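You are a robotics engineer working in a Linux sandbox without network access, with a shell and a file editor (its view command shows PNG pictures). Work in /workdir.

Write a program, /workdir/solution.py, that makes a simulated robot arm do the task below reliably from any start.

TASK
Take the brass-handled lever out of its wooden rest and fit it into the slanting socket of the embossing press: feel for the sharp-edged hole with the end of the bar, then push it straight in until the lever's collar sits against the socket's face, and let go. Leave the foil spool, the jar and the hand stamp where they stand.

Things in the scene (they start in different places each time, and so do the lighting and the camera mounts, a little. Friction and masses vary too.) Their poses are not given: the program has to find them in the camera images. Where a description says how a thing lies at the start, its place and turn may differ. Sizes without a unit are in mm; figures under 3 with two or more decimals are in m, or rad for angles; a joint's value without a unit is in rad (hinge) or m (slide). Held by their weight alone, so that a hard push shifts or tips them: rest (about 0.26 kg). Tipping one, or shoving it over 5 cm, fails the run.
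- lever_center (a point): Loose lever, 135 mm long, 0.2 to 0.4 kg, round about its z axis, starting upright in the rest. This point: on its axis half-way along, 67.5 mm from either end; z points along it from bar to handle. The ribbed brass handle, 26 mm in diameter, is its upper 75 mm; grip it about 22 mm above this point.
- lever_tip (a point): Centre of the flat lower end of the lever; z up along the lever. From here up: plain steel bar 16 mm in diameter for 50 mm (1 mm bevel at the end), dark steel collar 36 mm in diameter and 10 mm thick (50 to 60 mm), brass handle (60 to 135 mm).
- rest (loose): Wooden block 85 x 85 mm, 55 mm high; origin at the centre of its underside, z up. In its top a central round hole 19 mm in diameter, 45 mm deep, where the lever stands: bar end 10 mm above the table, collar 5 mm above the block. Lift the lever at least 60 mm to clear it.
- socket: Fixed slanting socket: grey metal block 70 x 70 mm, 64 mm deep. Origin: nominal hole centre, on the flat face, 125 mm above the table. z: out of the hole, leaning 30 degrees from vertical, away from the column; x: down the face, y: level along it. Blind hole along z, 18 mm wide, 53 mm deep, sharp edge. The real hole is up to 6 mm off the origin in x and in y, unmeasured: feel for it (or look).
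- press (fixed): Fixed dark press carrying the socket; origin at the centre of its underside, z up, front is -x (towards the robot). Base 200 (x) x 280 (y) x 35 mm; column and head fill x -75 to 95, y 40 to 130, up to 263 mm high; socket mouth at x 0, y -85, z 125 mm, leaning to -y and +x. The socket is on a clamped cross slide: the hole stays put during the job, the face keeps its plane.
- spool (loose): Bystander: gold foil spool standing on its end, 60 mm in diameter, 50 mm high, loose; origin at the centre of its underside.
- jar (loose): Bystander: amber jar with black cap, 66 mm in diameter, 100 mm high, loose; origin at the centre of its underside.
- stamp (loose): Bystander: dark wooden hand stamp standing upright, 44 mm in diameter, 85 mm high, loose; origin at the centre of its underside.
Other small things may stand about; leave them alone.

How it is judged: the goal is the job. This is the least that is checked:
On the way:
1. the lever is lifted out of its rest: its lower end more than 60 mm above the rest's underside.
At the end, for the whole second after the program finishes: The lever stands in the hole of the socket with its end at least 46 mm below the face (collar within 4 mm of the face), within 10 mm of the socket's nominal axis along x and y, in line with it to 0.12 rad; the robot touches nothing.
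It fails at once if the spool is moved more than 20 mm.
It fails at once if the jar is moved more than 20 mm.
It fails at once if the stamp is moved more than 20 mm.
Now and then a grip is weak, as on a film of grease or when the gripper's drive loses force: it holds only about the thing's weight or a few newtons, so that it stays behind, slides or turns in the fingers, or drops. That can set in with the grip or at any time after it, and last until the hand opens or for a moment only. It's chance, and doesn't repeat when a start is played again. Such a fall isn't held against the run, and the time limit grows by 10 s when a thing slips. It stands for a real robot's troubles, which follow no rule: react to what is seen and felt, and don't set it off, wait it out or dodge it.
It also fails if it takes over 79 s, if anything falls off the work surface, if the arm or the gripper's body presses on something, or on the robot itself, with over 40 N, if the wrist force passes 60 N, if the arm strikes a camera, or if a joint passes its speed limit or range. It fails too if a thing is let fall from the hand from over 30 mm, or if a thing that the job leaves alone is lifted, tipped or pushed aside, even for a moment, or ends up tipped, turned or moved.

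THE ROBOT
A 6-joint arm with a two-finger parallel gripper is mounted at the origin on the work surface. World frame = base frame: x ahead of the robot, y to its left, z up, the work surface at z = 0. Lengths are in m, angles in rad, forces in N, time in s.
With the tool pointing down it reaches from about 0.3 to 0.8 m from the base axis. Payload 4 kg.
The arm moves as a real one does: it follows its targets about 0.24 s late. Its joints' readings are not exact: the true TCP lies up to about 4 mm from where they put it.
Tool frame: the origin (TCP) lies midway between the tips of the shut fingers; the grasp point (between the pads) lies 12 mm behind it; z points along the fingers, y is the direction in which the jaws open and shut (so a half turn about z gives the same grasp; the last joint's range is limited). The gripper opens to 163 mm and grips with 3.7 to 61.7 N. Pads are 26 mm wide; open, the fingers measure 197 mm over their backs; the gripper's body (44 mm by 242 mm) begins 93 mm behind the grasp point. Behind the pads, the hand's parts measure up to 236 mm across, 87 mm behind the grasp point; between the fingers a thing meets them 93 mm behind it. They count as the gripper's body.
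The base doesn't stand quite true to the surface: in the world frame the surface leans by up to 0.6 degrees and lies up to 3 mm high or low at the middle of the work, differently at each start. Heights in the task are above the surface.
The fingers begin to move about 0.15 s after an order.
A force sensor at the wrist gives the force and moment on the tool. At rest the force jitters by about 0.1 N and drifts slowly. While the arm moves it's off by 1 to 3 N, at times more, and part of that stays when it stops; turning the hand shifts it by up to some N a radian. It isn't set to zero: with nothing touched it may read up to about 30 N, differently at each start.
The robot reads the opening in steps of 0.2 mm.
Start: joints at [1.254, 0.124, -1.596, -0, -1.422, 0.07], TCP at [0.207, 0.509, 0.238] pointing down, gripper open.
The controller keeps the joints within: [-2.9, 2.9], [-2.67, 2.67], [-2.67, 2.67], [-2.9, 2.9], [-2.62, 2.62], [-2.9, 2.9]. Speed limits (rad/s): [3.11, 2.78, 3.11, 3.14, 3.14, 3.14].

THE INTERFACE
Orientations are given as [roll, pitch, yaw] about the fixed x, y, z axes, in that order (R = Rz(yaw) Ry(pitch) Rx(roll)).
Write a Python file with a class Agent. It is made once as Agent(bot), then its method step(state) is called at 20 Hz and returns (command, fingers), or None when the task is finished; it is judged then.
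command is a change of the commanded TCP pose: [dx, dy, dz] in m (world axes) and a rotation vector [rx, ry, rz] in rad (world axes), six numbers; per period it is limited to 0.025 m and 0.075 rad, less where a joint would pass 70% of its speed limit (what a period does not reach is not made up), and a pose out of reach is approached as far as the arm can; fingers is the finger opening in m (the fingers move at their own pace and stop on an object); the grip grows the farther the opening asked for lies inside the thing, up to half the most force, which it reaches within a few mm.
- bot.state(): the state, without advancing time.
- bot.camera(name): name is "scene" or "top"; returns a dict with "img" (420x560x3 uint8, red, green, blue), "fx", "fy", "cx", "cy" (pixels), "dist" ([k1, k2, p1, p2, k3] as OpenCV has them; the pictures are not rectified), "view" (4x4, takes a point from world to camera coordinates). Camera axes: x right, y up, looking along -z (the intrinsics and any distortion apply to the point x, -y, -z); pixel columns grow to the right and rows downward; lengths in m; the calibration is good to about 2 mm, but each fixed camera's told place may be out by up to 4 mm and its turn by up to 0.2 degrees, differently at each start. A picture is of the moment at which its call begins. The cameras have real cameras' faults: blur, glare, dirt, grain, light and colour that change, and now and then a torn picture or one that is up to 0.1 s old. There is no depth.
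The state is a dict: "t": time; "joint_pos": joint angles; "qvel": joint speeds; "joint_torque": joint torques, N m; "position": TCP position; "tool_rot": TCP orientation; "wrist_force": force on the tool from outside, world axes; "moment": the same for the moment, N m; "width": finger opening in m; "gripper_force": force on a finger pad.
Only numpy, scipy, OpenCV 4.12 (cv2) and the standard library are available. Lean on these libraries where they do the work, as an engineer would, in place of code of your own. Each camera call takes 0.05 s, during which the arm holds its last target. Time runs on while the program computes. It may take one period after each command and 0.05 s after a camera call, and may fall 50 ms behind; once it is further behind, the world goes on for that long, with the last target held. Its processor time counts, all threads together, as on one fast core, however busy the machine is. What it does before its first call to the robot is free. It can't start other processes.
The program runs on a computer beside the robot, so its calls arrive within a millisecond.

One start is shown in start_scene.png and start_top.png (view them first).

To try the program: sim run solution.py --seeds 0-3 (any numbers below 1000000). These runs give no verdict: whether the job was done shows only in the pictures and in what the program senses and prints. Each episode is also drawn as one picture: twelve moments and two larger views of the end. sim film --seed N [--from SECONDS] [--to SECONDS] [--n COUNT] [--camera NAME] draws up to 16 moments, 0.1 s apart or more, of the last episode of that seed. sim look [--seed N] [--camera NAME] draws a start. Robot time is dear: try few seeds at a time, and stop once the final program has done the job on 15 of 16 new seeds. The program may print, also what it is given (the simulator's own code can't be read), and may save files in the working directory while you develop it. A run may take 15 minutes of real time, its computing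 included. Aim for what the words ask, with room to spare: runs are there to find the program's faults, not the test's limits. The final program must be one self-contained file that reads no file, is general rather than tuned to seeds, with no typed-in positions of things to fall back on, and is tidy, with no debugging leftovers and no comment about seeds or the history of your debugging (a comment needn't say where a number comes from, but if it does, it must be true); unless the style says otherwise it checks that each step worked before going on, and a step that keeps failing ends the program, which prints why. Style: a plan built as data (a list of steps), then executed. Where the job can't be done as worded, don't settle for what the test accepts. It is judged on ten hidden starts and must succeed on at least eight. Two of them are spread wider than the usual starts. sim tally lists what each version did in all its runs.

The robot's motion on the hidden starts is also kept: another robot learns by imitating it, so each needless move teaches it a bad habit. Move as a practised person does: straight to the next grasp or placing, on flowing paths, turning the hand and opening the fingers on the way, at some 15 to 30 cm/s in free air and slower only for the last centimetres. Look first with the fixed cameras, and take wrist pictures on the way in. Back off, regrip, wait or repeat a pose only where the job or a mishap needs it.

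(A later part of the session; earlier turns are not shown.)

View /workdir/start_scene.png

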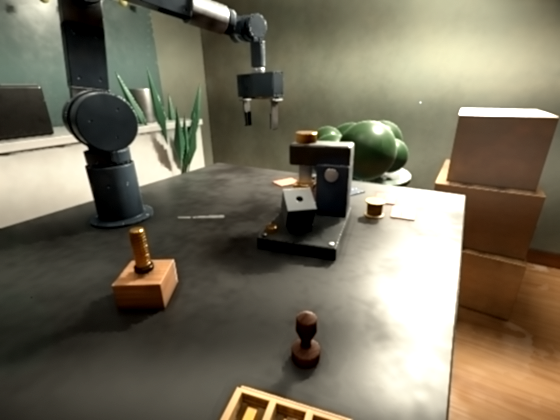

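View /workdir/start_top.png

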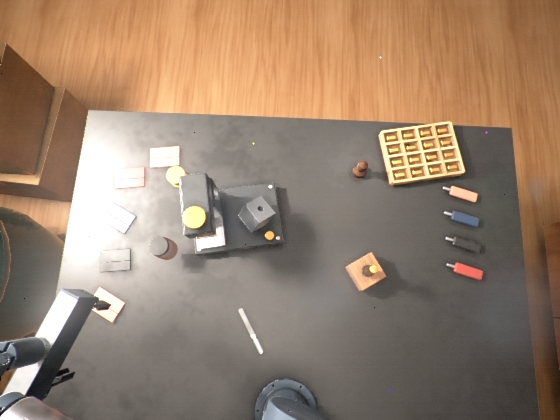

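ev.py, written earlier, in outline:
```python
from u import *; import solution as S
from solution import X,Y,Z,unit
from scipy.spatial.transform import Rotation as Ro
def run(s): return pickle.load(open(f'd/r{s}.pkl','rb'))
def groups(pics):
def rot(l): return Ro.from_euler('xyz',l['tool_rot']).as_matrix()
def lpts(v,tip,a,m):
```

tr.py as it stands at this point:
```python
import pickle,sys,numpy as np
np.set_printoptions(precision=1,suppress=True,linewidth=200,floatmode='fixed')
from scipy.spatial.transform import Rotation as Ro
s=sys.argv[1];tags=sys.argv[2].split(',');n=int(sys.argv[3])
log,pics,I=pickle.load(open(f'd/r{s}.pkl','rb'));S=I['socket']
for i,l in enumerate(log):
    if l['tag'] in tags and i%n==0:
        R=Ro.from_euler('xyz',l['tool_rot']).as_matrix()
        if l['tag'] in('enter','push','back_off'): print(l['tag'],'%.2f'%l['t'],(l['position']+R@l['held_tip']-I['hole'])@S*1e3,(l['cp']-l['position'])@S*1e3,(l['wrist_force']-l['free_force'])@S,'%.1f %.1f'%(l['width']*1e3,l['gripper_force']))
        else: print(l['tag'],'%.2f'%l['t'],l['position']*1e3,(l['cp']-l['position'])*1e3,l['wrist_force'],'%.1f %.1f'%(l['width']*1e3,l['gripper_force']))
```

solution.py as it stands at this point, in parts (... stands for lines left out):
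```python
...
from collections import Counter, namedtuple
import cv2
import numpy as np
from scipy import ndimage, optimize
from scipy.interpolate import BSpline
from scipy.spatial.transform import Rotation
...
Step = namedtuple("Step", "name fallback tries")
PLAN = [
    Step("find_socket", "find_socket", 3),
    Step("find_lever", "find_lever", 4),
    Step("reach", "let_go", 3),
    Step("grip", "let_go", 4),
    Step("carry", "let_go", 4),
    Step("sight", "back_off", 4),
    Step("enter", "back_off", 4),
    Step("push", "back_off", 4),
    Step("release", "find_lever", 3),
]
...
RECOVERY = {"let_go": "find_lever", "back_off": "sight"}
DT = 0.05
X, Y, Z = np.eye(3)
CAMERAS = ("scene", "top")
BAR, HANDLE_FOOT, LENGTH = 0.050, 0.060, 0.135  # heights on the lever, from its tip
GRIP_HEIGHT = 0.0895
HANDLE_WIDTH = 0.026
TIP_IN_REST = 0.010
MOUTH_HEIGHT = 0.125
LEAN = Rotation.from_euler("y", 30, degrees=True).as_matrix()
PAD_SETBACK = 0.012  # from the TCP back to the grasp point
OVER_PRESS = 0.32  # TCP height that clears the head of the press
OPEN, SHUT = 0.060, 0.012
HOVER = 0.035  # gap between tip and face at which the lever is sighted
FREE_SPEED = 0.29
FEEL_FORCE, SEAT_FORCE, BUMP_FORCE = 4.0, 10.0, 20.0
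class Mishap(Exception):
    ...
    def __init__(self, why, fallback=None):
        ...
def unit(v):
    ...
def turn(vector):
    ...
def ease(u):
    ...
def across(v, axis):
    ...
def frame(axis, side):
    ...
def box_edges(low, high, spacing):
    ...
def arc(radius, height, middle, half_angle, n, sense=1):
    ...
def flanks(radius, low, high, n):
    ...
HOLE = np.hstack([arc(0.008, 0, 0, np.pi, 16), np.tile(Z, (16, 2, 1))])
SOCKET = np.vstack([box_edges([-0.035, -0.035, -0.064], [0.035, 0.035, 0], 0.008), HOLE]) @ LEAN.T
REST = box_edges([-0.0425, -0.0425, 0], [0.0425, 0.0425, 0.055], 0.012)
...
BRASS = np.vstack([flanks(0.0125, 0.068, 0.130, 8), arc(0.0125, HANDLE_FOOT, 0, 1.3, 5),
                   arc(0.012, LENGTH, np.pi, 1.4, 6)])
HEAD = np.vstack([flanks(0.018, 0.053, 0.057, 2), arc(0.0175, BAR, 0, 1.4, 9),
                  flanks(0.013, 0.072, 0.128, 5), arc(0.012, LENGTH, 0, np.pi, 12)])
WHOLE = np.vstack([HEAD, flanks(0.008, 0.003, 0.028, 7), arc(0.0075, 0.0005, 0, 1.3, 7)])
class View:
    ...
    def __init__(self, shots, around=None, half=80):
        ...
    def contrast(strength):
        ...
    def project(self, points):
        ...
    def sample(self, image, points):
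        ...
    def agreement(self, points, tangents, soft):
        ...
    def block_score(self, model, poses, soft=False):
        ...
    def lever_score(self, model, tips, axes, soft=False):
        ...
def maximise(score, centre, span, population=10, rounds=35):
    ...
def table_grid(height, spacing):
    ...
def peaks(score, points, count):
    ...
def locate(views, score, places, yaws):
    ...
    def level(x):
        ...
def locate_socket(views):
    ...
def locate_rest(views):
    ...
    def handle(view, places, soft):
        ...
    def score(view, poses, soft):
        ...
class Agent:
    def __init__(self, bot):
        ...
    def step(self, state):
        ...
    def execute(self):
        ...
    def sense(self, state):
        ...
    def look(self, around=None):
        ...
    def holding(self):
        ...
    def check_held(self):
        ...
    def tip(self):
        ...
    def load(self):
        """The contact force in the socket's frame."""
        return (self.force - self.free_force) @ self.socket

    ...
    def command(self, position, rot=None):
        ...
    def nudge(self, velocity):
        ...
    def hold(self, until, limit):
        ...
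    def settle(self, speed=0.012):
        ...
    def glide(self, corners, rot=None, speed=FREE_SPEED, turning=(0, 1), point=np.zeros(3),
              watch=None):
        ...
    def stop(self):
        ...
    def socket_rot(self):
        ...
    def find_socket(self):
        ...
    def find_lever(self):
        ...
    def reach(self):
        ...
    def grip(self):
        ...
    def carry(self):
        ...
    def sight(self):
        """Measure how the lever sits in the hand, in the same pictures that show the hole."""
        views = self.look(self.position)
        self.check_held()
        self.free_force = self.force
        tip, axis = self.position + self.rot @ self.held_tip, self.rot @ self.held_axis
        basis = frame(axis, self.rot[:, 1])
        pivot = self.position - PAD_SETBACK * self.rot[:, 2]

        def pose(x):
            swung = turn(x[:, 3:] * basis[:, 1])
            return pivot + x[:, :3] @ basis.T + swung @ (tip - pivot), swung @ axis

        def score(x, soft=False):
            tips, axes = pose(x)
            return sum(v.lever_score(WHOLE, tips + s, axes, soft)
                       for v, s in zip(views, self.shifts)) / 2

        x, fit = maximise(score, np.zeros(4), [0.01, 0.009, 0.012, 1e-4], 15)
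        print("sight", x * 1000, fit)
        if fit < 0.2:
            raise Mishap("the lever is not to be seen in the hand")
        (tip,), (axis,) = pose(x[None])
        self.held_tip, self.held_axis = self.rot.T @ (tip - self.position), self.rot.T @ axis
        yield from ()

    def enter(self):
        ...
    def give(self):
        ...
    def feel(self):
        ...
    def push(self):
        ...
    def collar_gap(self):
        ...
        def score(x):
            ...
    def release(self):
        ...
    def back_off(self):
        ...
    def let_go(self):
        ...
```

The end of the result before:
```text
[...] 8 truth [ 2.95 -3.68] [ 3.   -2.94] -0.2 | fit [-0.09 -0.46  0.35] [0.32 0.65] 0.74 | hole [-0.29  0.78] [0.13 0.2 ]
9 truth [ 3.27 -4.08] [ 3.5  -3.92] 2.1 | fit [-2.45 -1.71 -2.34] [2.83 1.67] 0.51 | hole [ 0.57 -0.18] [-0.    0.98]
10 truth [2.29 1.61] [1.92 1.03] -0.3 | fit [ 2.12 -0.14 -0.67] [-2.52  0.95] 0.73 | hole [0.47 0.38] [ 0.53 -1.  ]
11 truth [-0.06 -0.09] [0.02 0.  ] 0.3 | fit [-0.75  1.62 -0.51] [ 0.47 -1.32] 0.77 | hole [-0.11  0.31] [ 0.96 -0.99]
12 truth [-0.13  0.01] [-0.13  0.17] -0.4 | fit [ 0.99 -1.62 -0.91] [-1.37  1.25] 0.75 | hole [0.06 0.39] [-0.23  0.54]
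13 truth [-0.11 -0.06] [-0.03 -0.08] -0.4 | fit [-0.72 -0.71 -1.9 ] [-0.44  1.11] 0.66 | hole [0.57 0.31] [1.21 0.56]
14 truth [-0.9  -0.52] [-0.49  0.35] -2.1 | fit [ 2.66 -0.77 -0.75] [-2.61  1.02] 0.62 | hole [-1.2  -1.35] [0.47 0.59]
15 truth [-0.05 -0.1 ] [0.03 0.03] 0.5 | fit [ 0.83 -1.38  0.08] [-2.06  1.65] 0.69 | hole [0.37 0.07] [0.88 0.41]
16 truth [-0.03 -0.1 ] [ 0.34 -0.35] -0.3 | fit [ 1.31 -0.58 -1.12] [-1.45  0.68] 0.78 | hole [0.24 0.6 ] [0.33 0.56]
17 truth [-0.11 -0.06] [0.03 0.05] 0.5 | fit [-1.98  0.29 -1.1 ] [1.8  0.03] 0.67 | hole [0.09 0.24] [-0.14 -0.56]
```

```bash
cd /workdir; cat > ev3.py <<'E'
from ev import *
T=[[],[]]
for s in (8,):
    log,pics,I=run(s);K=I['socket']
    for tag,i,sh in groups(pics)[1:]:
        l=log[i+1];R=rot(log[i]);tip=log[i]['position']+R@l['held_tip'];a=R@l['held_axis']
        if tag=='release': tip=I['hole']-.05*K[:,2];a=K[:,2]
        for c,(x,h) in enumerate(zip(sh,I['shifts'])):
            v=S.View(x);T[c].append(tile(v,I['hole']+.06*a+h,np.vstack([lpts(v,tip+h,a,S.WHOLE),S.SOCKET[:,0]@(K@S.LEAN.T).T+I['hole']+h]),42,5))
cv2.imwrite('z.png',np.vstack([np.hstack(t) for t in T]))
E
python3 ev3.py; python3 tr.py 8 enter,push 4 | tail -52
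```

View /workdir/z.png

```text
enter 26.88 [-8.5 -2.3 33.8] [ 4.4  0.6 -9.7] [-0.3 -0.2 -0.0] 25.4 30.8
enter 27.07 [-5.1 -1.2 30.0] [  5.0   0.7 -18.1] [ 0.2 -0.8  1.0] 25.4 30.8
enter 27.27 [-1.4 -1.8 17.7] [  2.2   1.4 -13.1] [-0.2 -0.1 -0.2] 25.4 30.8
enter 27.48 [-0.2 -0.7  8.3] [ 1.0  0.4 -5.2] [-0.4 -0.2  0.1] 25.4 30.8
enter 27.68 [ 0.3 -0.2  4.5] [ 0.4 -0.1 -3.2] [-0.3 -0.3  0.3] 25.4 30.8
enter 27.88 [ 0.6 -0.2  2.1] [ 0.0 -0.1 -2.6] [-0.2 -0.6  0.2] 25.4 30.8
enter 28.07 [ 0.5 -0.2  0.0] [-0.1 -0.0 -2.3] [-0.4 -0.5  0.3] 25.4 30.8
enter 28.27 [ 0.4  0.0 -0.2] [ 1.2  0.6 -1.8] [-0.6 -1.8  7.7] 25.4 30.8
enter 28.48 [ 0.6  0.4 -0.2] [ 0.4  1.0 -1.0] [-0.7 -2.7  9.7] 25.4 30.9
enter 28.68 [ 0.4  0.6 -0.3] [-0.6  0.9  0.3] [-1.1 -3.4 12.9] 25.4 30.9
enter 28.88 [ 0.3  0.7 -0.4] [-1.7 -0.2  1.6] [-0.9 -3.6 14.9] 25.4 30.9
enter 29.07 [-0.1  0.7 -0.2] [-1.8 -1.8  2.2] [ 0.2 -1.0  3.3] 25.4 30.8
enter 29.27 [-1.7 -0.1  1.1] [-0.2 -1.1  0.2] [ 0.0 -0.6  0.1] 25.4 30.8
enter 29.48 [-2.5  0.2  2.2] [ 0.6 -1.3 -1.7] [ 0.0 -0.7 -0.2] 25.4 30.8
enter 29.68 [-2.9 -0.2  1.6] [ 0.9 -0.9 -1.7] [ 0.2 -0.8  0.1] 25.4 30.8
enter 29.88 [-3.5 -0.9  0.6] [ 1.3 -0.3 -1.5] [ 0.0 -0.9  0.2] 25.4 30.8
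enter 30.07 [-3.2 -0.9 -0.0] [ 1.1 -0.3 -1.5] [-0.2 -0.8  0.8] 25.4 30.8
enter 30.27 [-2.9 -0.7 -0.2] [ 2.0 -2.0 -1.3] [-0.4 -1.4  5.8] 25.4 30.8
enter 30.48 [-2.6 -0.8 -0.3] [ 3.7 -2.7 -0.4] [-1.0 -0.3  8.5] 25.4 30.8
enter 30.68 [-1.6 -1.8  0.0] [ 3.8 -1.6 -1.0] [ 0.1 -0.2  0.2] 25.4 30.8
enter 30.88 [ 0.0 -2.5 -0.2] [3.9 0.1 0.2] [-1.8  0.9 12.7] 25.4 30.8
enter 31.07 [ 1.7 -1.9 -0.1] [3.3 1.3 1.3] [-1.7 -1.0  9.8] 25.4 30.8
enter 31.27 [ 3.5 -0.6  0.1] [1.5 1.5 1.3] [-0.2 -0.8  1.0] 25.4 30.8
enter 31.48 [4.8 0.1 1.1] [ 0.2  0.7 -0.5] [ 0.2 -0.5  0.0] 25.4 30.8
enter 31.68 [5.1 0.3 1.6] [-0.1  0.5 -1.6] [-0.3 -0.4  0.2] 25.4 30.8
enter 31.88 [4.7 0.7 1.3] [ 0.4 -0.0 -2.1] [-0.0 -0.7  0.0] 25.4 30.8
enter 32.08 [4.2 1.2 1.1] [ 0.8 -0.5 -2.6] [ 0.1 -0.3 -0.0] 25.4 30.8
enter 32.27 [4.6 1.5 0.2] [ 0.5 -0.8 -2.3] [ 0.2 -0.3  0.2] 25.4 30.8
enter 32.48 [ 4.9  1.4 -0.1] [-0.8  0.9 -0.9] [-1.0 -0.7 11.5] 25.4 30.8
enter 32.67 [ 4.7  1.7 -0.2] [-2.4  1.7  0.4] [-1.1 -2.4 17.0] 25.4 30.8
enter 32.88 [ 4.1  2.0 -0.3] [-4.1  1.8  1.7] [ 0.3 -4.6 17.6] 25.4 30.9
enter 33.08 [ 2.8  2.9 -0.0] [-5.0  0.4  2.1] [ 0.4 -0.2  2.8] 25.4 30.8
enter 33.27 [-0.6  3.8  1.9] [-1.6 -0.4 -0.5] [ 0.0 -0.8 -0.1] 25.4 30.8
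enter 33.48 [-2.3  4.0  2.5] [ 0.1 -0.6 -1.9] [-0.0 -0.6 -0.2] 25.4 30.8
enter 33.67 [-3.0  3.6  1.4] [ 0.6 -0.2 -1.5] [ 0.0 -0.8  0.1] 25.4 30.8
enter 33.88 [-3.6  3.3  0.8] [ 1.1  0.0 -1.5] [ 0.3 -0.5  0.3] 25.4 30.8
enter 34.08 [-3.3  3.6  0.1] [ 0.9 -0.2 -1.5] [ 0.1 -0.6  0.3] 25.4 30.8
enter 34.27 [-3.2  3.7 -0.5] [ 0.8 -0.3 -1.5] [ 0.0 -1.3  0.4] 25.4 30.8
enter 34.48 [-3.1  3.7 -1.2] [ 0.7 -0.3 -1.5] [-0.3 -1.4  0.4] 25.4 30.8
enter 34.67 [-3.0  3.7 -1.8] [ 0.6 -0.4 -1.5] [-0.3 -1.3  0.2] 25.4 30.8
enter 34.88 [-3.0  3.6 -2.5] [ 0.6 -0.5 -1.5] [-0.2 -1.5  0.2] 25.4 30.8
push 35.08 [-3.1  3.7 -3.1] [ 0.7 -0.5 -3.2] [ 0.1 -1.5  0.6] 25.4 30.8
push 35.27 [-2.9  3.7 -4.5] [ 0.5 -0.7 -9.2] [-0.1 -2.3  1.3] 25.4 30.9
push 35.48 [ -3.0   3.3 -10.7] [  0.6  -0.6 -10.1] [-0.1 -2.5  0.5] 25.4 30.8
push 35.67 [ -3.1   3.2 -17.5] [  0.7  -0.7 -10.9] [ 0.0 -2.9  0.4] 25.4 30.8
push 35.88 [ -3.0   3.1 -24.7] [  0.7  -0.7 -10.9] [ 0.4 -2.5  0.8] 25.4 30.8
push 36.08 [ -3.0   2.9 -32.1] [  0.7  -0.8 -10.2] [ 0.3 -2.4  0.7] 25.4 30.8
push 36.27 [ -3.0   2.8 -39.1] [ 0.7 -0.8 -7.3] [ 0.4 -2.0  0.6] 25.4 30.8
push 36.48 [ -3.0   2.7 -44.0] [ 0.7 -0.7 -4.3] [ 0.5 -1.1  0.1] 25.4 30.8
push 36.67 [ -2.9   2.6 -46.7] [ 0.7 -0.7 -3.4] [ 0.5 -1.3  0.5] 25.4 30.8
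push 36.88 [ -2.9   2.5 -48.7] [ 0.6 -0.6 -3.1] [-0.1 -0.9  0.3] 25.4 30.8
push 37.08 [ -2.8   2.5 -49.8] [ 0.6 -0.7 -3.0] [ 0.0 -2.6  7.6] 25.4 30.8
Traceback (most recent call last):
  File "/workdir/ev3.py", line 6, in <module>
    l=log[i+1];R=rot(log[i]);tip=log[i]['position']+R@l['held_tip'];a=R@l['held_axis']
      ~~~^^^^^
IndexError: list index out of range
```

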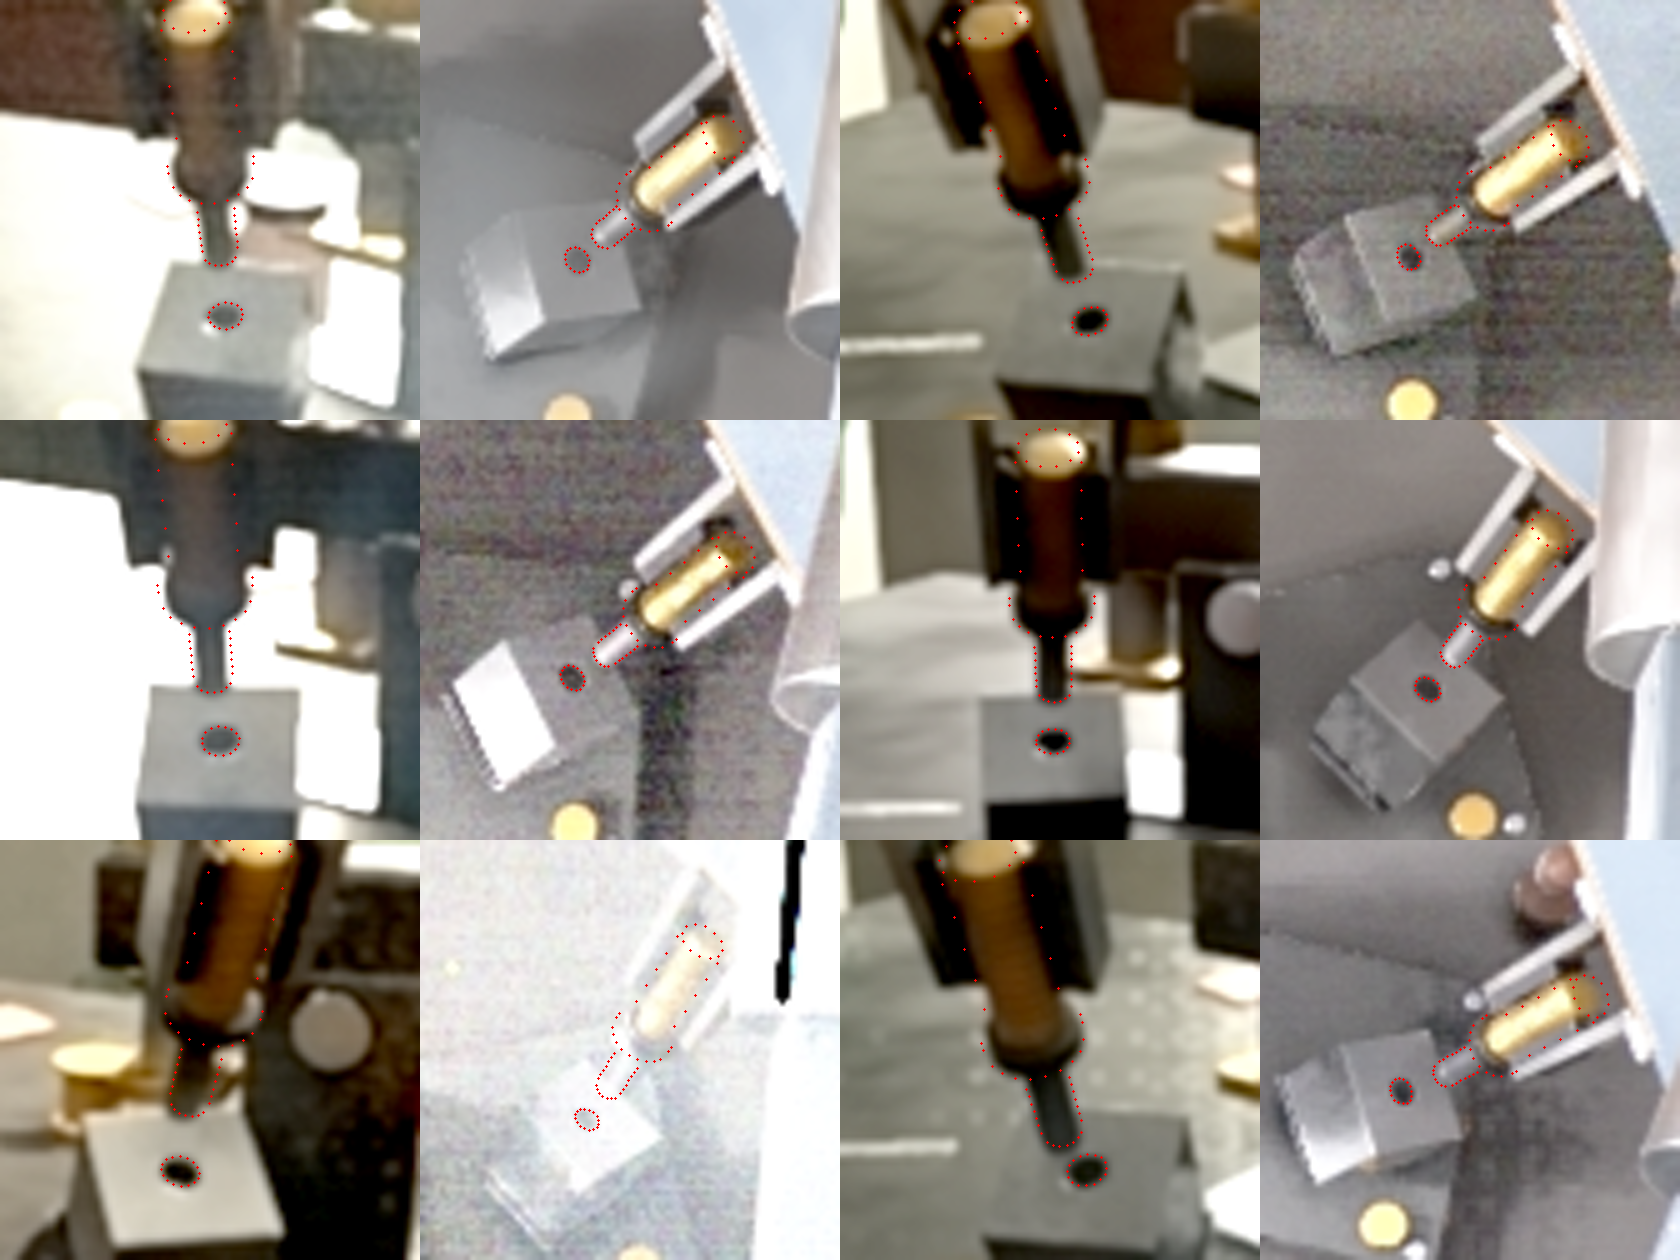

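```bash
cd /workdir; sed -i 's/l=log\[i+1\]/l=log[min(i+1,len(log)-1)]/' ev3.py; python3 ev3.py; cat > ev4.py <<'E'
from ev import *
for s in range(18):
    log,pics,I=run(s);K=I['socket'];hole=I['hole']
    tag,i,sh=[g for g in groups(pics) if g[0]=='push'][-1];l=log[i];R=rot(l);tip=l['position']+R@l['held_tip'];a=R@l['held_axis']
    V=[S.View(x,tip+.09*a) for x in sh]
    x,sc=S.maximise(lambda x:sum(v.lever_score(S.HEAD,tip+x@K.T+h,a) for v,h in zip(V,I['shifts']))/2,np.zeros(3),[.006]*3,20,60)
    e=[k for k,m in enumerate(log) if m['tag']=='enter' and (m['wrist_force']-m['free_force'])@K[:,2]>3]
    out=''
    if e and ((log[e[0]]['position']+rot(log[e[0]])@log[e[0]]['held_tip']-hole)@K)[2]>-.004:
        k=e[0];W=np.array([np.r_[m['wrist_force']@K,m['moment']@K] for m in log])
        W0=W[k-8:k-1].mean(0);w=W[k+1:k+6].mean(0)-W0
        ww=W[k:e[-1]+30]-W0
        out=(w[:3],'M',w[3:]*100, 'L',np.linalg.lstsq(np.c_[ww[:,1],ww[:,2]],ww[:,3],rcond=None)[0]*1e3)
        L=.26;out+=('contact',np.array([-(w[4]+L*w[0])/w[2],(w[3]-L*w[1])/w[2]])*1e3)
    print(s,'tip',(tip-hole)@K*1e3,'seen-pred',x*1e3,*out)
E
python3 ev4.py
```

View /workdir/z.png

```text
0 tip [ -2.11   0.64 -50.16] seen-pred [ 4.08  0.06 -1.03] [-0.99 -1.63  9.64] M [-44.31  15.85  -0.6 ] L [264.82  -1.47] contact [10.29 -1.87]
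1 tip [ -0.09  -0.04 -46.39] seen-pred [-0.13  0.77 -4.52]
2 tip [  1.01   1.94 -50.02] seen-pred [-0.25  0.22 -1.35] [ 0.04 -0.14  5.34] M [-9.24  2.31  0.81] L [296.27  -8.66] contact [ -6.07 -10.43]
3 tip [ -0.23   1.25 -49.26] seen-pred [-0.83 -0.98 -1.73] [-0.8  -0.92  7.53] M [-29.69  18.57  -0.97] L [273.91  -4.33] contact [ 2.79 -7.58]
4 tip [  0.13   0.28 -49.96] seen-pred [ 0.36 -2.38 -1.4 ]
5 tip [ -0.73   1.02 -47.92] seen-pred [-1.78 -0.59 -2.23] [-1.4  -0.95 10.03] M [-31.68  20.81  -1.75] L [207.82 -13.42] contact [15.46 -6.94]
6 tip [ -2.72   1.   -50.13] seen-pred [ 4.26  0.19 -0.56] [-0.84 -1.1   8.74] M [-29.05  15.12  -0.77] L [266.55  -1.1 ] contact [ 7.58 -0.4 ]
7 tip [ -0.04   0.13 -50.99] seen-pred [ 1.22 -0.63 -2.  ]
8 tip [ -2.73   2.57 -49.88] seen-pred [ 0.83  0.17 -2.22] [-1.02 -0.66  8.69] M [-26.3   14.93  -1.22] L [242.61  -0.08] contact [ 13.4  -10.38]
9 tip [ -2.93   3.98 -52.11] seen-pred [ 2.91 -4.08  1.29] [-0.25  0.33  9.17] M [ 2.1   5.17 -0.27] L [263.84  -4.8 ] contact [ 1.55 -6.98]
10 tip [ -0.74  -0.64 -49.71] seen-pred [-1.    0.43 -1.71] [-1.1  -1.18  9.84] M [-35.41  15.34  -1.83] L [216.99 -11.48] contact [13.35 -4.92]
11 tip [  0.32   0.49 -50.4 ] seen-pred [-0.82 -2.03 -1.62]
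12 tip [  0.29   0.3  -49.65] seen-pred [-1.76  1.03 -1.46]
13 tip [  0.45   0.14 -49.63] seen-pred [ 0.34 -0.63 -3.05]
14 tip [ -0.13  -0.05 -47.92] seen-pred [-0.76  0.57 -3.92] [-0.8  -0.77  2.2 ] M [-13.59  14.88  -0.19] L [262.87  11.03] contact [26.73 29.82]
15 tip [  0.22   0.22 -50.53] seen-pred [-0.1  -0.81 -0.42]
16 tip [  0.18   0.29 -49.76] seen-pred [-0.19  0.19 -0.56]
17 tip [  0.23   0.19 -50.56] seen-pred [ 0.56 -0.56 -2.99]
```

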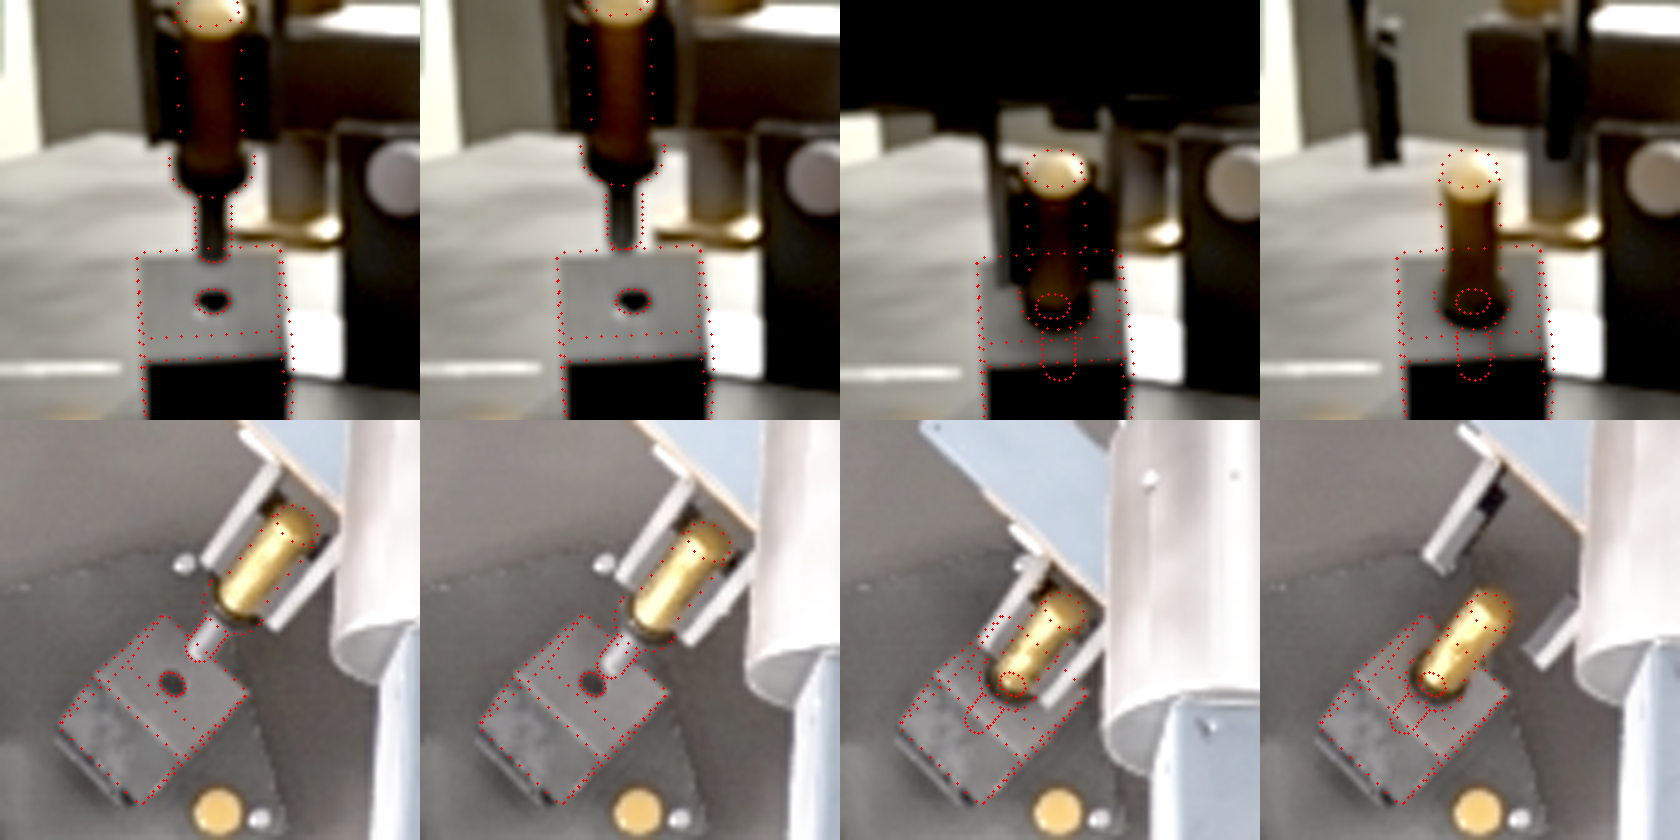

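```bash
cd /workdir; cat > ev5.py <<'E'
from ev import *
from scipy.optimize import least_squares
np.set_printoptions(precision=4)
L=[l for s in range(18) for l in run(s)[0][::5]]
q=np.array([l['joint_pos'] for l in L]);P=np.array([l['position'] for l in L]);Zt=np.array([rot(l)[:,2] for l in L])
def f(x):
    d,h,r0,a,b,o,e=x;W=P-d*Zt;r=W[:,0]*np.cos(q[:,0])+W[:,1]*np.sin(q[:,0]);t=-W[:,0]*np.sin(q[:,0])+W[:,1]*np.cos(q[:,0]);g=q[:,1]-q[:,2]
    return np.r_[r0+a*np.sin(q[:,1])+b*np.sin(g)+e*np.cos(g)-r,h+a*np.cos(q[:,1])+b*np.cos(g)-e*np.sin(g)-W[:,2],t-o]
r=least_squares(f,[.3,.3,0,.4,.4,0,0]);print(r.x,abs(r.fun).max())
# sensor place: moment about the tip in the socket frame should stay within the bar's radius
for s in (8,9,6,10,0,5):
    log,pics,I=run(s);E=[l for l in log if l['tag']=='enter'];f0=np.mean([l['wrist_force'] for l in E[10:25]],0);m0=np.mean([l['moment'] for l in E[10:25]],0)
    F=np.array([(l['wrist_force']-f0)@rot(l) for l in E]);M=np.array([(l['moment']-m0)@rot(l) for l in E]);k=F[:,2]<-3
    def g(x): 
        m=M[k]-np.cross([x[1],x[2],x[0]],F[k]);return np.hypot(m[:,0],m[:,1])+.007*F[k,2]
    r=least_squares(g,[.26,0,0],loss='soft_l1',f_scale=.02);print(s,k.sum(),r.x,r.fun.std(),E[-1]['held_tip'])
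for s in (5,10):
    print([(round(l['t'],2),round(l['gripper_force'],1)) for l in run(s)[0] if l['tag']=='carry' and l['gripper_force']<30.5])
PRESS=np.vstack([S.box_edges([-.1,-.14,0],[.1,.14,.035],.012),S.box_edges([-.075,.047,.19],[.095,.123,.24],.012)])-np.array([[0,-.085,.125]]+[[0,0,0]]*3)
D=[];T=[]
for s in range(24):
    d=load(s);V=[S.View(d[n][:3]) for n in S.CAMERAS];h,yaw,sc,sh=S.locate_socket(V)
    ys=[S.maximise(lambda x:v.block_score(S.SOCKET,x),[*h+o,yaw],[.003,.003,.003,.15],15,50)[0][3] for v,o in zip(V,sh)]
    F=[S.maximise(lambda x:v.block_score(PRESS,x),[*h+o,yaw+.96],[.012,.012,.005,.15],15,50) for v,o in zip(V,sh)]
    D.append([*ys,F[0][0][3],F[1][0][3],F[0][1],F[1][1]])
    if s in(13,15,22):
        for v,(x,_) in zip(V,F): T.append(tile(v,h+[0,.05,0],PRESS[:,0]@S.turn(x[3]*Z).T+x[:3],80,3))
D=np.array(D);print(np.c_[np.degrees(D[:,:3]-D[:,3:4]),D[:,4:]].round(2));print(np.degrees(D[:,:3]-D[:,3:4]).mean(0),np.degrees(D[:,:3]-D[:,3:4]).std(0))
cv2.imwrite('z.png',np.vstack([np.hstack(T[::2]),np.hstack(T[1::2])]))
E
python3 ev5.py
```

View /workdir/z.png

```text
[ 0.3473  0.2961 -0.0088  0.3696  0.5168 -0.0373  0.0115] 0.013144241453506456
8 186 [ 0.2471 -0.0019  0.0033] 0.046112827259878184 [ 0.0012 -0.0009  0.0799]
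9 51 [ 0.2609 -0.004   0.0066] 0.04029139764280312 [-0.0051 -0.0039  0.0803]
6 21 [ 0.2283  0.0129 -0.001 ] 0.025254301874808285 [-0.0018  0.0015  0.0773]
10 22 [0.2708 0.0263 0.0042] 0.02490261106424137 [0.0068 0.0015 0.082 ]
0 15 [0.239  0.0029 0.0134] 0.023071591552543205 [-0.0037  0.0007  0.0767]
5 15 [0.2748 0.0098 0.0052] 0.015889299432656028 [0.0072 0.0015 0.0847]
[]
[(7.83, 29.2), (7.88, 27.8)]
[[-51.55 -59.5    0.22   0.35   0.39]
 [-62.75 -60.68   0.29   0.44   0.32]
 [-60.41 -61.09  -0.34   0.39   0.32]
 [-62.2  -60.37  -0.53   0.31   0.37]
 [-60.66 -59.05   0.8    0.35   0.36]
 [-60.45 -59.34   1.48   0.32   0.38]
 [-59.61 -60.62  -1.77   0.31   0.28]
 [-60.24 -59.42  -0.27   0.38   0.39]
 [-60.45 -59.72  -0.29   0.38   0.44]
 [-62.19 -62.26  -2.57   0.39   0.34]
 [-60.41 -59.55  -0.72   0.33   0.39]
 [-58.02 -60.85  -0.68   0.3    0.45]
 [-62.84 -59.3   -0.08   0.32   0.35]
 [-58.61 -62.22  -2.27   0.32   0.33]
 [-59.22 -59.48  -0.87   0.31   0.33]
 [-62.9  -60.99  -1.48   0.4    0.4 ]
 [-62.02 -59.2    0.05   0.31   0.33]
 [-58.78 -59.38  -0.2    0.36   0.41]
 [-59.82 -59.88   1.44   0.3    0.37]
 [-59.51 -60.88  -0.34   0.37   0.37]
 [-62.92 -61.45  -2.26   0.36   0.44]
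 [-60.98 -61.03  -1.48   0.28   0.4 ]
 [-60.74 -62.48  -3.15   0.36   0.38]
 [-60.49 -61.21  -1.64   0.37   0.36]]
[-60.3236 -60.4151  -0.6935] [2.296  1.0271 1.1708]
```

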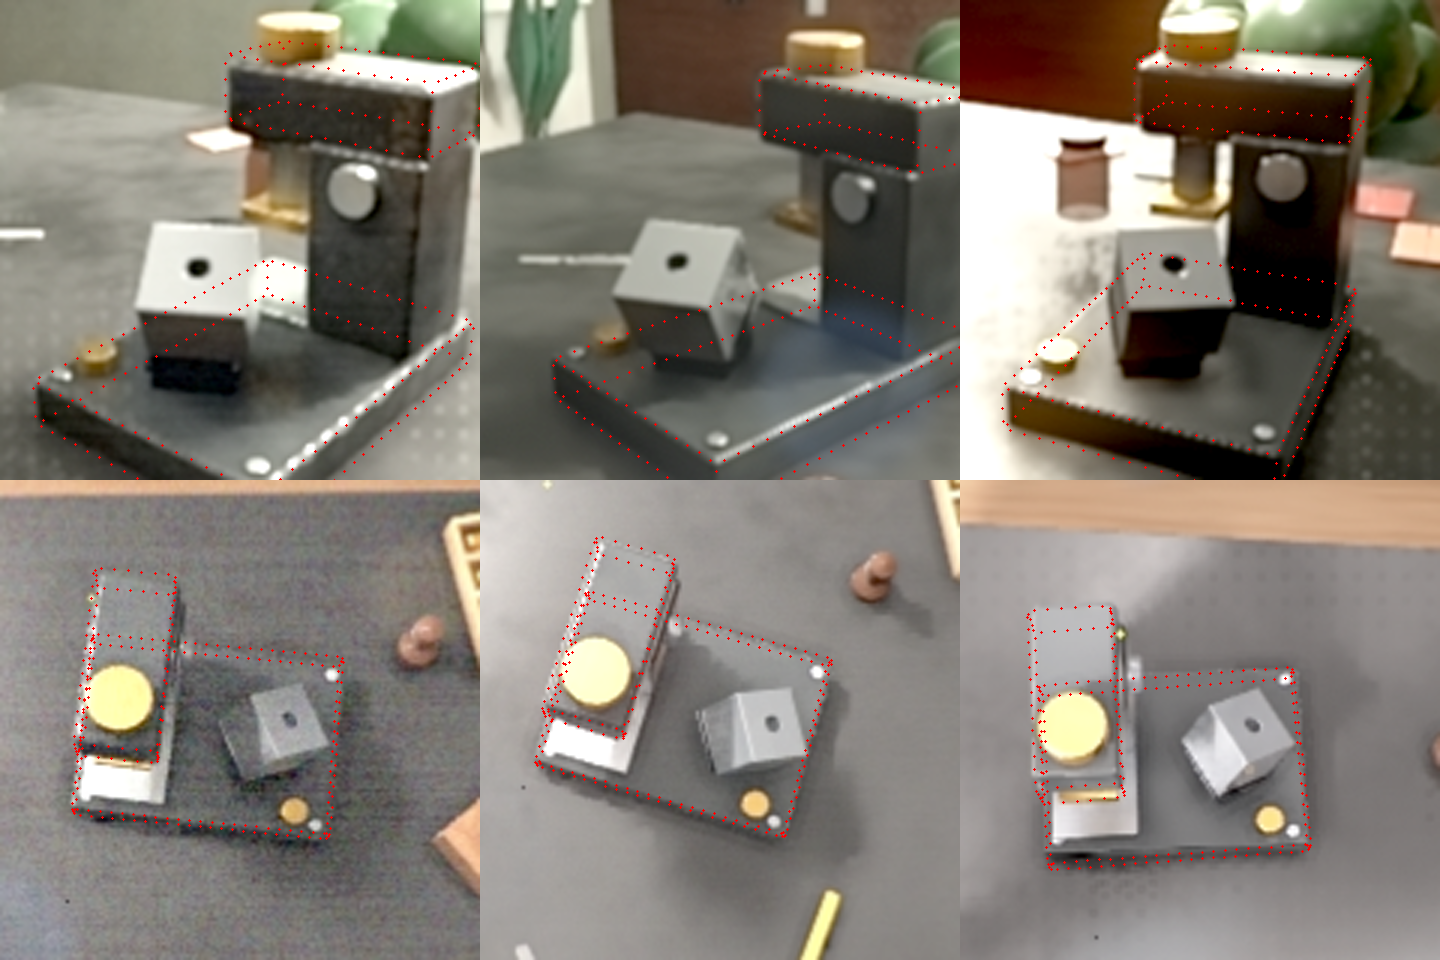

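```bash
cd /workdir; cat > ev6.py <<'E'
from ev import *
from scipy.ndimage import uniform_filter1d as uf
np.set_printoptions(precision=1,floatmode='fixed')
for s in (8,9,6,0,10,5):
    log,pics,I=run(s);K=I['socket'];E=[l for l in log if l['tag']=='enter']
    if s==8: E=[l for l in E if l['t']<25]
    W=np.array([np.r_[l['wrist_force']@K,l['moment']@K] for l in E]);W0=W[0:30].mean(0);W=W-W0
    tip=np.array([(l['position']+rot(l)@l['held_tip']-I['hole'])@K for l in E])
    free=(abs(W[:,2])<.6);print(s,'free sd',W[free].std(0)*[10,10,10,100,100,100],'mean',W[free][30:].mean(0)*[10,10,10,100,100,100],E[0]['held_tip']*1e3)
    W=uf(W,3,axis=0)
    for k in range(0,len(E),3 if s!=8 else 4):
        w=W[k]
        if w[2]>5:
            r=(rot(E[k])@[0,0,.283])@K
            m=w[3:]-np.cross(r,w[:3]);print('  %.2f'%E[k]['t'],tip[k]*1e3,w[:3],np.array([-m[1],m[0]])/w[2]*1e3, r[:2]*1e3)
E
python3 ev6.py
```

```text
8 free sd [2.3 2.7 2.4 0.9 1.0 0.7] mean [ 0.9 -0.8 -1.1 -0.0 -0.2 -0.1] [ 1.9 -0.6 79.6]
  11.22 [ 0.3  0.3 -0.0] [-1.1 -0.8  9.7] [  9.8 -12.4] [1.6 0.4]
  11.43 [ 0.3  0.4 -0.0] [-1.0 -1.1 10.0] [  5.6 -11.6] [1.6 0.5]
  11.62 [ 0.1  0.6 -0.1] [-0.5 -2.1 11.1] [-1.5 -8.7] [1.6 0.4]
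  11.82 [-0.1  1.0 -0.0] [-0.1 -1.5  9.0] [ 1.1 -2.8] [1.7 0.3]
  13.22 [-3.0 -0.3  0.0] [ 0.1 -0.3  6.7] [-15.7 -20.4] [1.1 0.3]
  13.43 [-2.4 -0.7  0.0] [-0.6  0.9  6.6] [-14.0  -9.0] [1.3 0.5]
  13.62 [-0.7 -2.4  0.3] [-0.8  1.3  6.3] [ 14.1 -12.7] [1.4 0.4]
  13.82 [ 1.2 -2.9  0.1] [-2.4  0.8 11.8] [  9.4 -11.3] [1.3 0.4]
  14.03 [ 3.2 -2.1  0.3] [-1.2 -0.4  6.8] [ 11.8 -10.5] [1.4 0.3]
  15.22 [4.3 2.4 0.2] [-0.6 -0.2 11.5] [3.3 1.5] [1.4 0.2]
  15.43 [4.3 2.4 0.2] [-0.8 -1.1 14.1] [4.8 2.8] [1.5 0.2]
  15.62 [3.9 2.9 0.1] [-0.4 -3.1 18.0] [ 5.1 -1.2] [1.5 0.0]
  15.82 [2.7 4.1 0.3] [ 1.1 -1.0  6.2] [-11.1  -1.1] [1.7 0.1]
  17.02 [-3.6  3.8  0.2] [ 0.1 -0.5  6.8] [-8.5  5.1] [1.2 0.2]
  17.23 [-4.5  3.2  0.2] [0.7 1.4 8.0] [ 2.3 -2.9] [1.5 0.5]
  17.43 [-5.7  2.4  0.2] [1.6 0.9 8.3] [-11.5   1.2] [1.5 0.5]
  17.62 [-6.4  1.6  0.3] [0.5 0.9 5.5] [ 5.3 -0.8] [1.5 0.5]
  19.02 [-0.3 -6.7  0.2] [-2.0  1.6 16.7] [2.6 0.6] [1.5 0.5]
  19.23 [ 1.3 -6.6  0.2] [-2.6 -0.1 12.9] [ 6.8 -1.4] [1.5 0.4]
  19.43 [ 3.7 -5.8  0.3] [-1.5 -0.4  7.3] [14.1 -2.6] [1.5 0.4]
  20.62 [ 6.9 -2.4  0.2] [-0.3 -0.5 10.6] [0.8 3.7] [1.6 0.1]
  20.82 [ 7.0 -2.3  0.2] [-0.6 -1.2 13.4] [4.9 4.6] [1.6 0.1]
  21.02 [ 7.1 -1.6  0.2] [-0.8 -2.8 12.0] [ 9.9 10.4] [1.7 0.0]
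  21.23 [7.3 0.7 0.3] [ 0.5 -1.3  5.4] [-21.1  17.1] [1.8 0.0]
  22.43 [4.9 5.9 0.3] [-0.1 -0.8  9.8] [-1.9 10.4] [1.4 0.3]
  22.62 [4.4 6.3 0.3] [ 0.5 -1.5  7.4] [-4.4  6.2] [1.5 0.2]
  23.62 [-3.1  6.9  0.4] [0.9 0.6 5.3] [-11.1  15.2] [1.0 0.0]
  23.82 [-4.1  6.4  0.3] [1.5 0.7 7.6] [-8.4 10.1] [1.2 0.1]
  24.02 [-5.6  5.5  0.4] [1.5 0.5 7.0] [-17.3  13.0] [1.3 0.1]
  24.23 [-6.9  4.5  0.4] [1.2 0.4 5.6] [-14.5  12.3] [1.2 0.1]
9 free sd [2.2 2.3 2.3 0.8 0.9 0.7] mean [ 1.3  0.2  0.3 -0.1  0.3 -0.2] [-5.1 -3.9 80.3]
  10.62 [ 0.3  0.1 -2.3] [-0.3  0.5  9.9] [ -1.9 -11.4] [3.5 1.0]
  10.77 [ 0.4  0.1 -2.3] [-0.4  0.2  9.8] [  0.1 -11.0] [3.5 1.1]
  10.92 [ 0.8  0.8 -2.3] [-0.6 -1.1  7.1] [  0.3 -15.1] [3.8 1.2]
  11.07 [ 0.9  1.1 -2.4] [-0.6 -1.6  8.6] [  0.7 -11.4] [3.6 0.7]
  11.22 [ 0.6  1.2 -2.4] [-0.4 -1.8  9.4] [ 3.7 -2.1] [3.5 0.4]
  11.37 [ 0.4  1.2 -2.4] [ 0.0 -1.4  7.5] [-0.5 -1.8] [3.5 0.4]
  12.72 [-0.7 -2.9 -2.2] [-0.1  1.2  7.4] [-13.1  -5.3] [2.6 1.0]
  12.87 [ 0.5 -2.8 -2.2] [-1.5  0.0  8.6] [-2.6  5.2] [3.0 1.1]
  13.02 [ 2.5 -2.0 -2.2] [-1.5 -0.5  8.4] [-3.1 -4.5] [3.4 1.2]
  13.17 [ 3.9 -1.5 -2.2] [-0.8 -0.7  5.7] [-13.6  19.3] [3.3 0.8]
  14.07 [ 3.7  2.1 -2.3] [-0.0 -0.2  8.7] [-5.2 -0.5] [3.0 0.5]
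  14.22 [ 3.5  2.1 -2.3] [ 0.3 -0.9  8.9] [-7.5 -3.2] [3.1 0.6]
  14.37 [ 3.1  2.5 -2.5] [ 0.5 -2.2 14.7] [-6.4 -9.6] [3.1 0.5]
  14.52 [ 2.8  2.9 -2.5] [ 0.9 -2.7 13.5] [-8.3 -6.3] [3.2 0.5]
  14.67 [ 1.8  3.7 -2.4] [ 1.3 -1.2  7.0] [-14.5  -2.6] [3.2 0.5]
6 free sd [ 3.0  5.1  2.5 14.9  3.6  0.9] mean [ 1.6  6.2  2.0 20.9 -2.4  0.5] [-1.8  1.5 77.3]
  10.67 [ 0.1  0.2 -0.4] [-0.8 -1.0  8.1] [10.4  5.5] [1.2 0.5]
  10.82 [ 0.2  0.4 -0.5] [-1.2 -1.8 10.0] [14.6  7.3] [1.3 0.6]
  10.97 [ 0.2  0.4 -0.5] [-1.2 -1.8  9.9] [13.9  7.2] [1.3 0.6]
  11.12 [ 0.1  0.5 -0.5] [-0.9 -1.9  8.9] [11.5  3.6] [1.4 0.6]
  11.27 [ 0.0  1.4 -0.3] [ 0.1 -0.8  5.0] [2.0 1.9] [1.6 0.7]
0 free sd [ 2.3  6.4  2.0 18.1  4.2  0.7] mean [ -1.6  -4.8  -1.6 -17.0   3.2   0.1] [-3.7  0.7 76.7]
  10.73 [ 0.0  0.2 -1.1] [-0.8 -1.3  9.0] [ 8.7 -2.7] [1.3 0.4]
  10.88 [ 0.2  0.3 -1.2] [-1.2 -1.9 10.4] [11.9 -1.2] [1.4 0.5]
  11.03 [ 0.2  0.3 -1.2] [-1.2 -1.9 10.3] [11.8 -3.3] [1.4 0.5]
  11.18 [ 0.2  0.3 -1.2] [-1.0 -2.3  8.6] [12.6 -2.4] [1.4 0.5]
10 free sd [2.9 2.3 2.7 2.1 4.1 0.7] mean [-1.4  3.3  0.5  2.0  3.7 -0.2] [ 6.8  1.5 82.0]
  10.47 [-0.0  0.2 -1.2] [-1.1 -1.0  8.8] [21.6 -1.2] [0.7 0.5]
  10.62 [ 0.1  0.3 -1.3] [-1.5 -1.6 11.4] [18.6 -2.3] [0.8 0.6]
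  10.78 [ 0.1  0.3 -1.3] [-1.5 -1.6 11.4] [19.5 -2.0] [0.8 0.6]
  10.93 [ 0.1  0.4 -1.2] [-1.3 -1.9  8.7] [23.2 -0.3] [0.8 0.6]
5 free sd [2.1 2.2 2.5 2.7 2.8 1.0] mean [ 1.5  0.3 -4.0 -0.2 -1.8  0.0] [ 7.2  1.5 84.7]
  10.37 [-0.1  0.3  0.6] [-0.6 -0.3  7.0] [ 6.7 -8.4] [0.7 0.4]
  10.52 [0.1 0.5 0.4] [-1.5 -1.1 11.0] [17.9 -8.1] [0.9 0.6]
  10.67 [0.1 0.5 0.4] [-1.4 -1.2 10.8] [15.4 -9.3] [0.9 0.6]
  10.82 [0.1 0.5 0.4] [-1.4 -1.3 10.5] [16.2 -7.3] [0.9 0.6]
  10.97 [-0.1  0.9  0.6] [-0.6 -1.4  5.5] [16.9 -7.2] [1.0 0.7]
```

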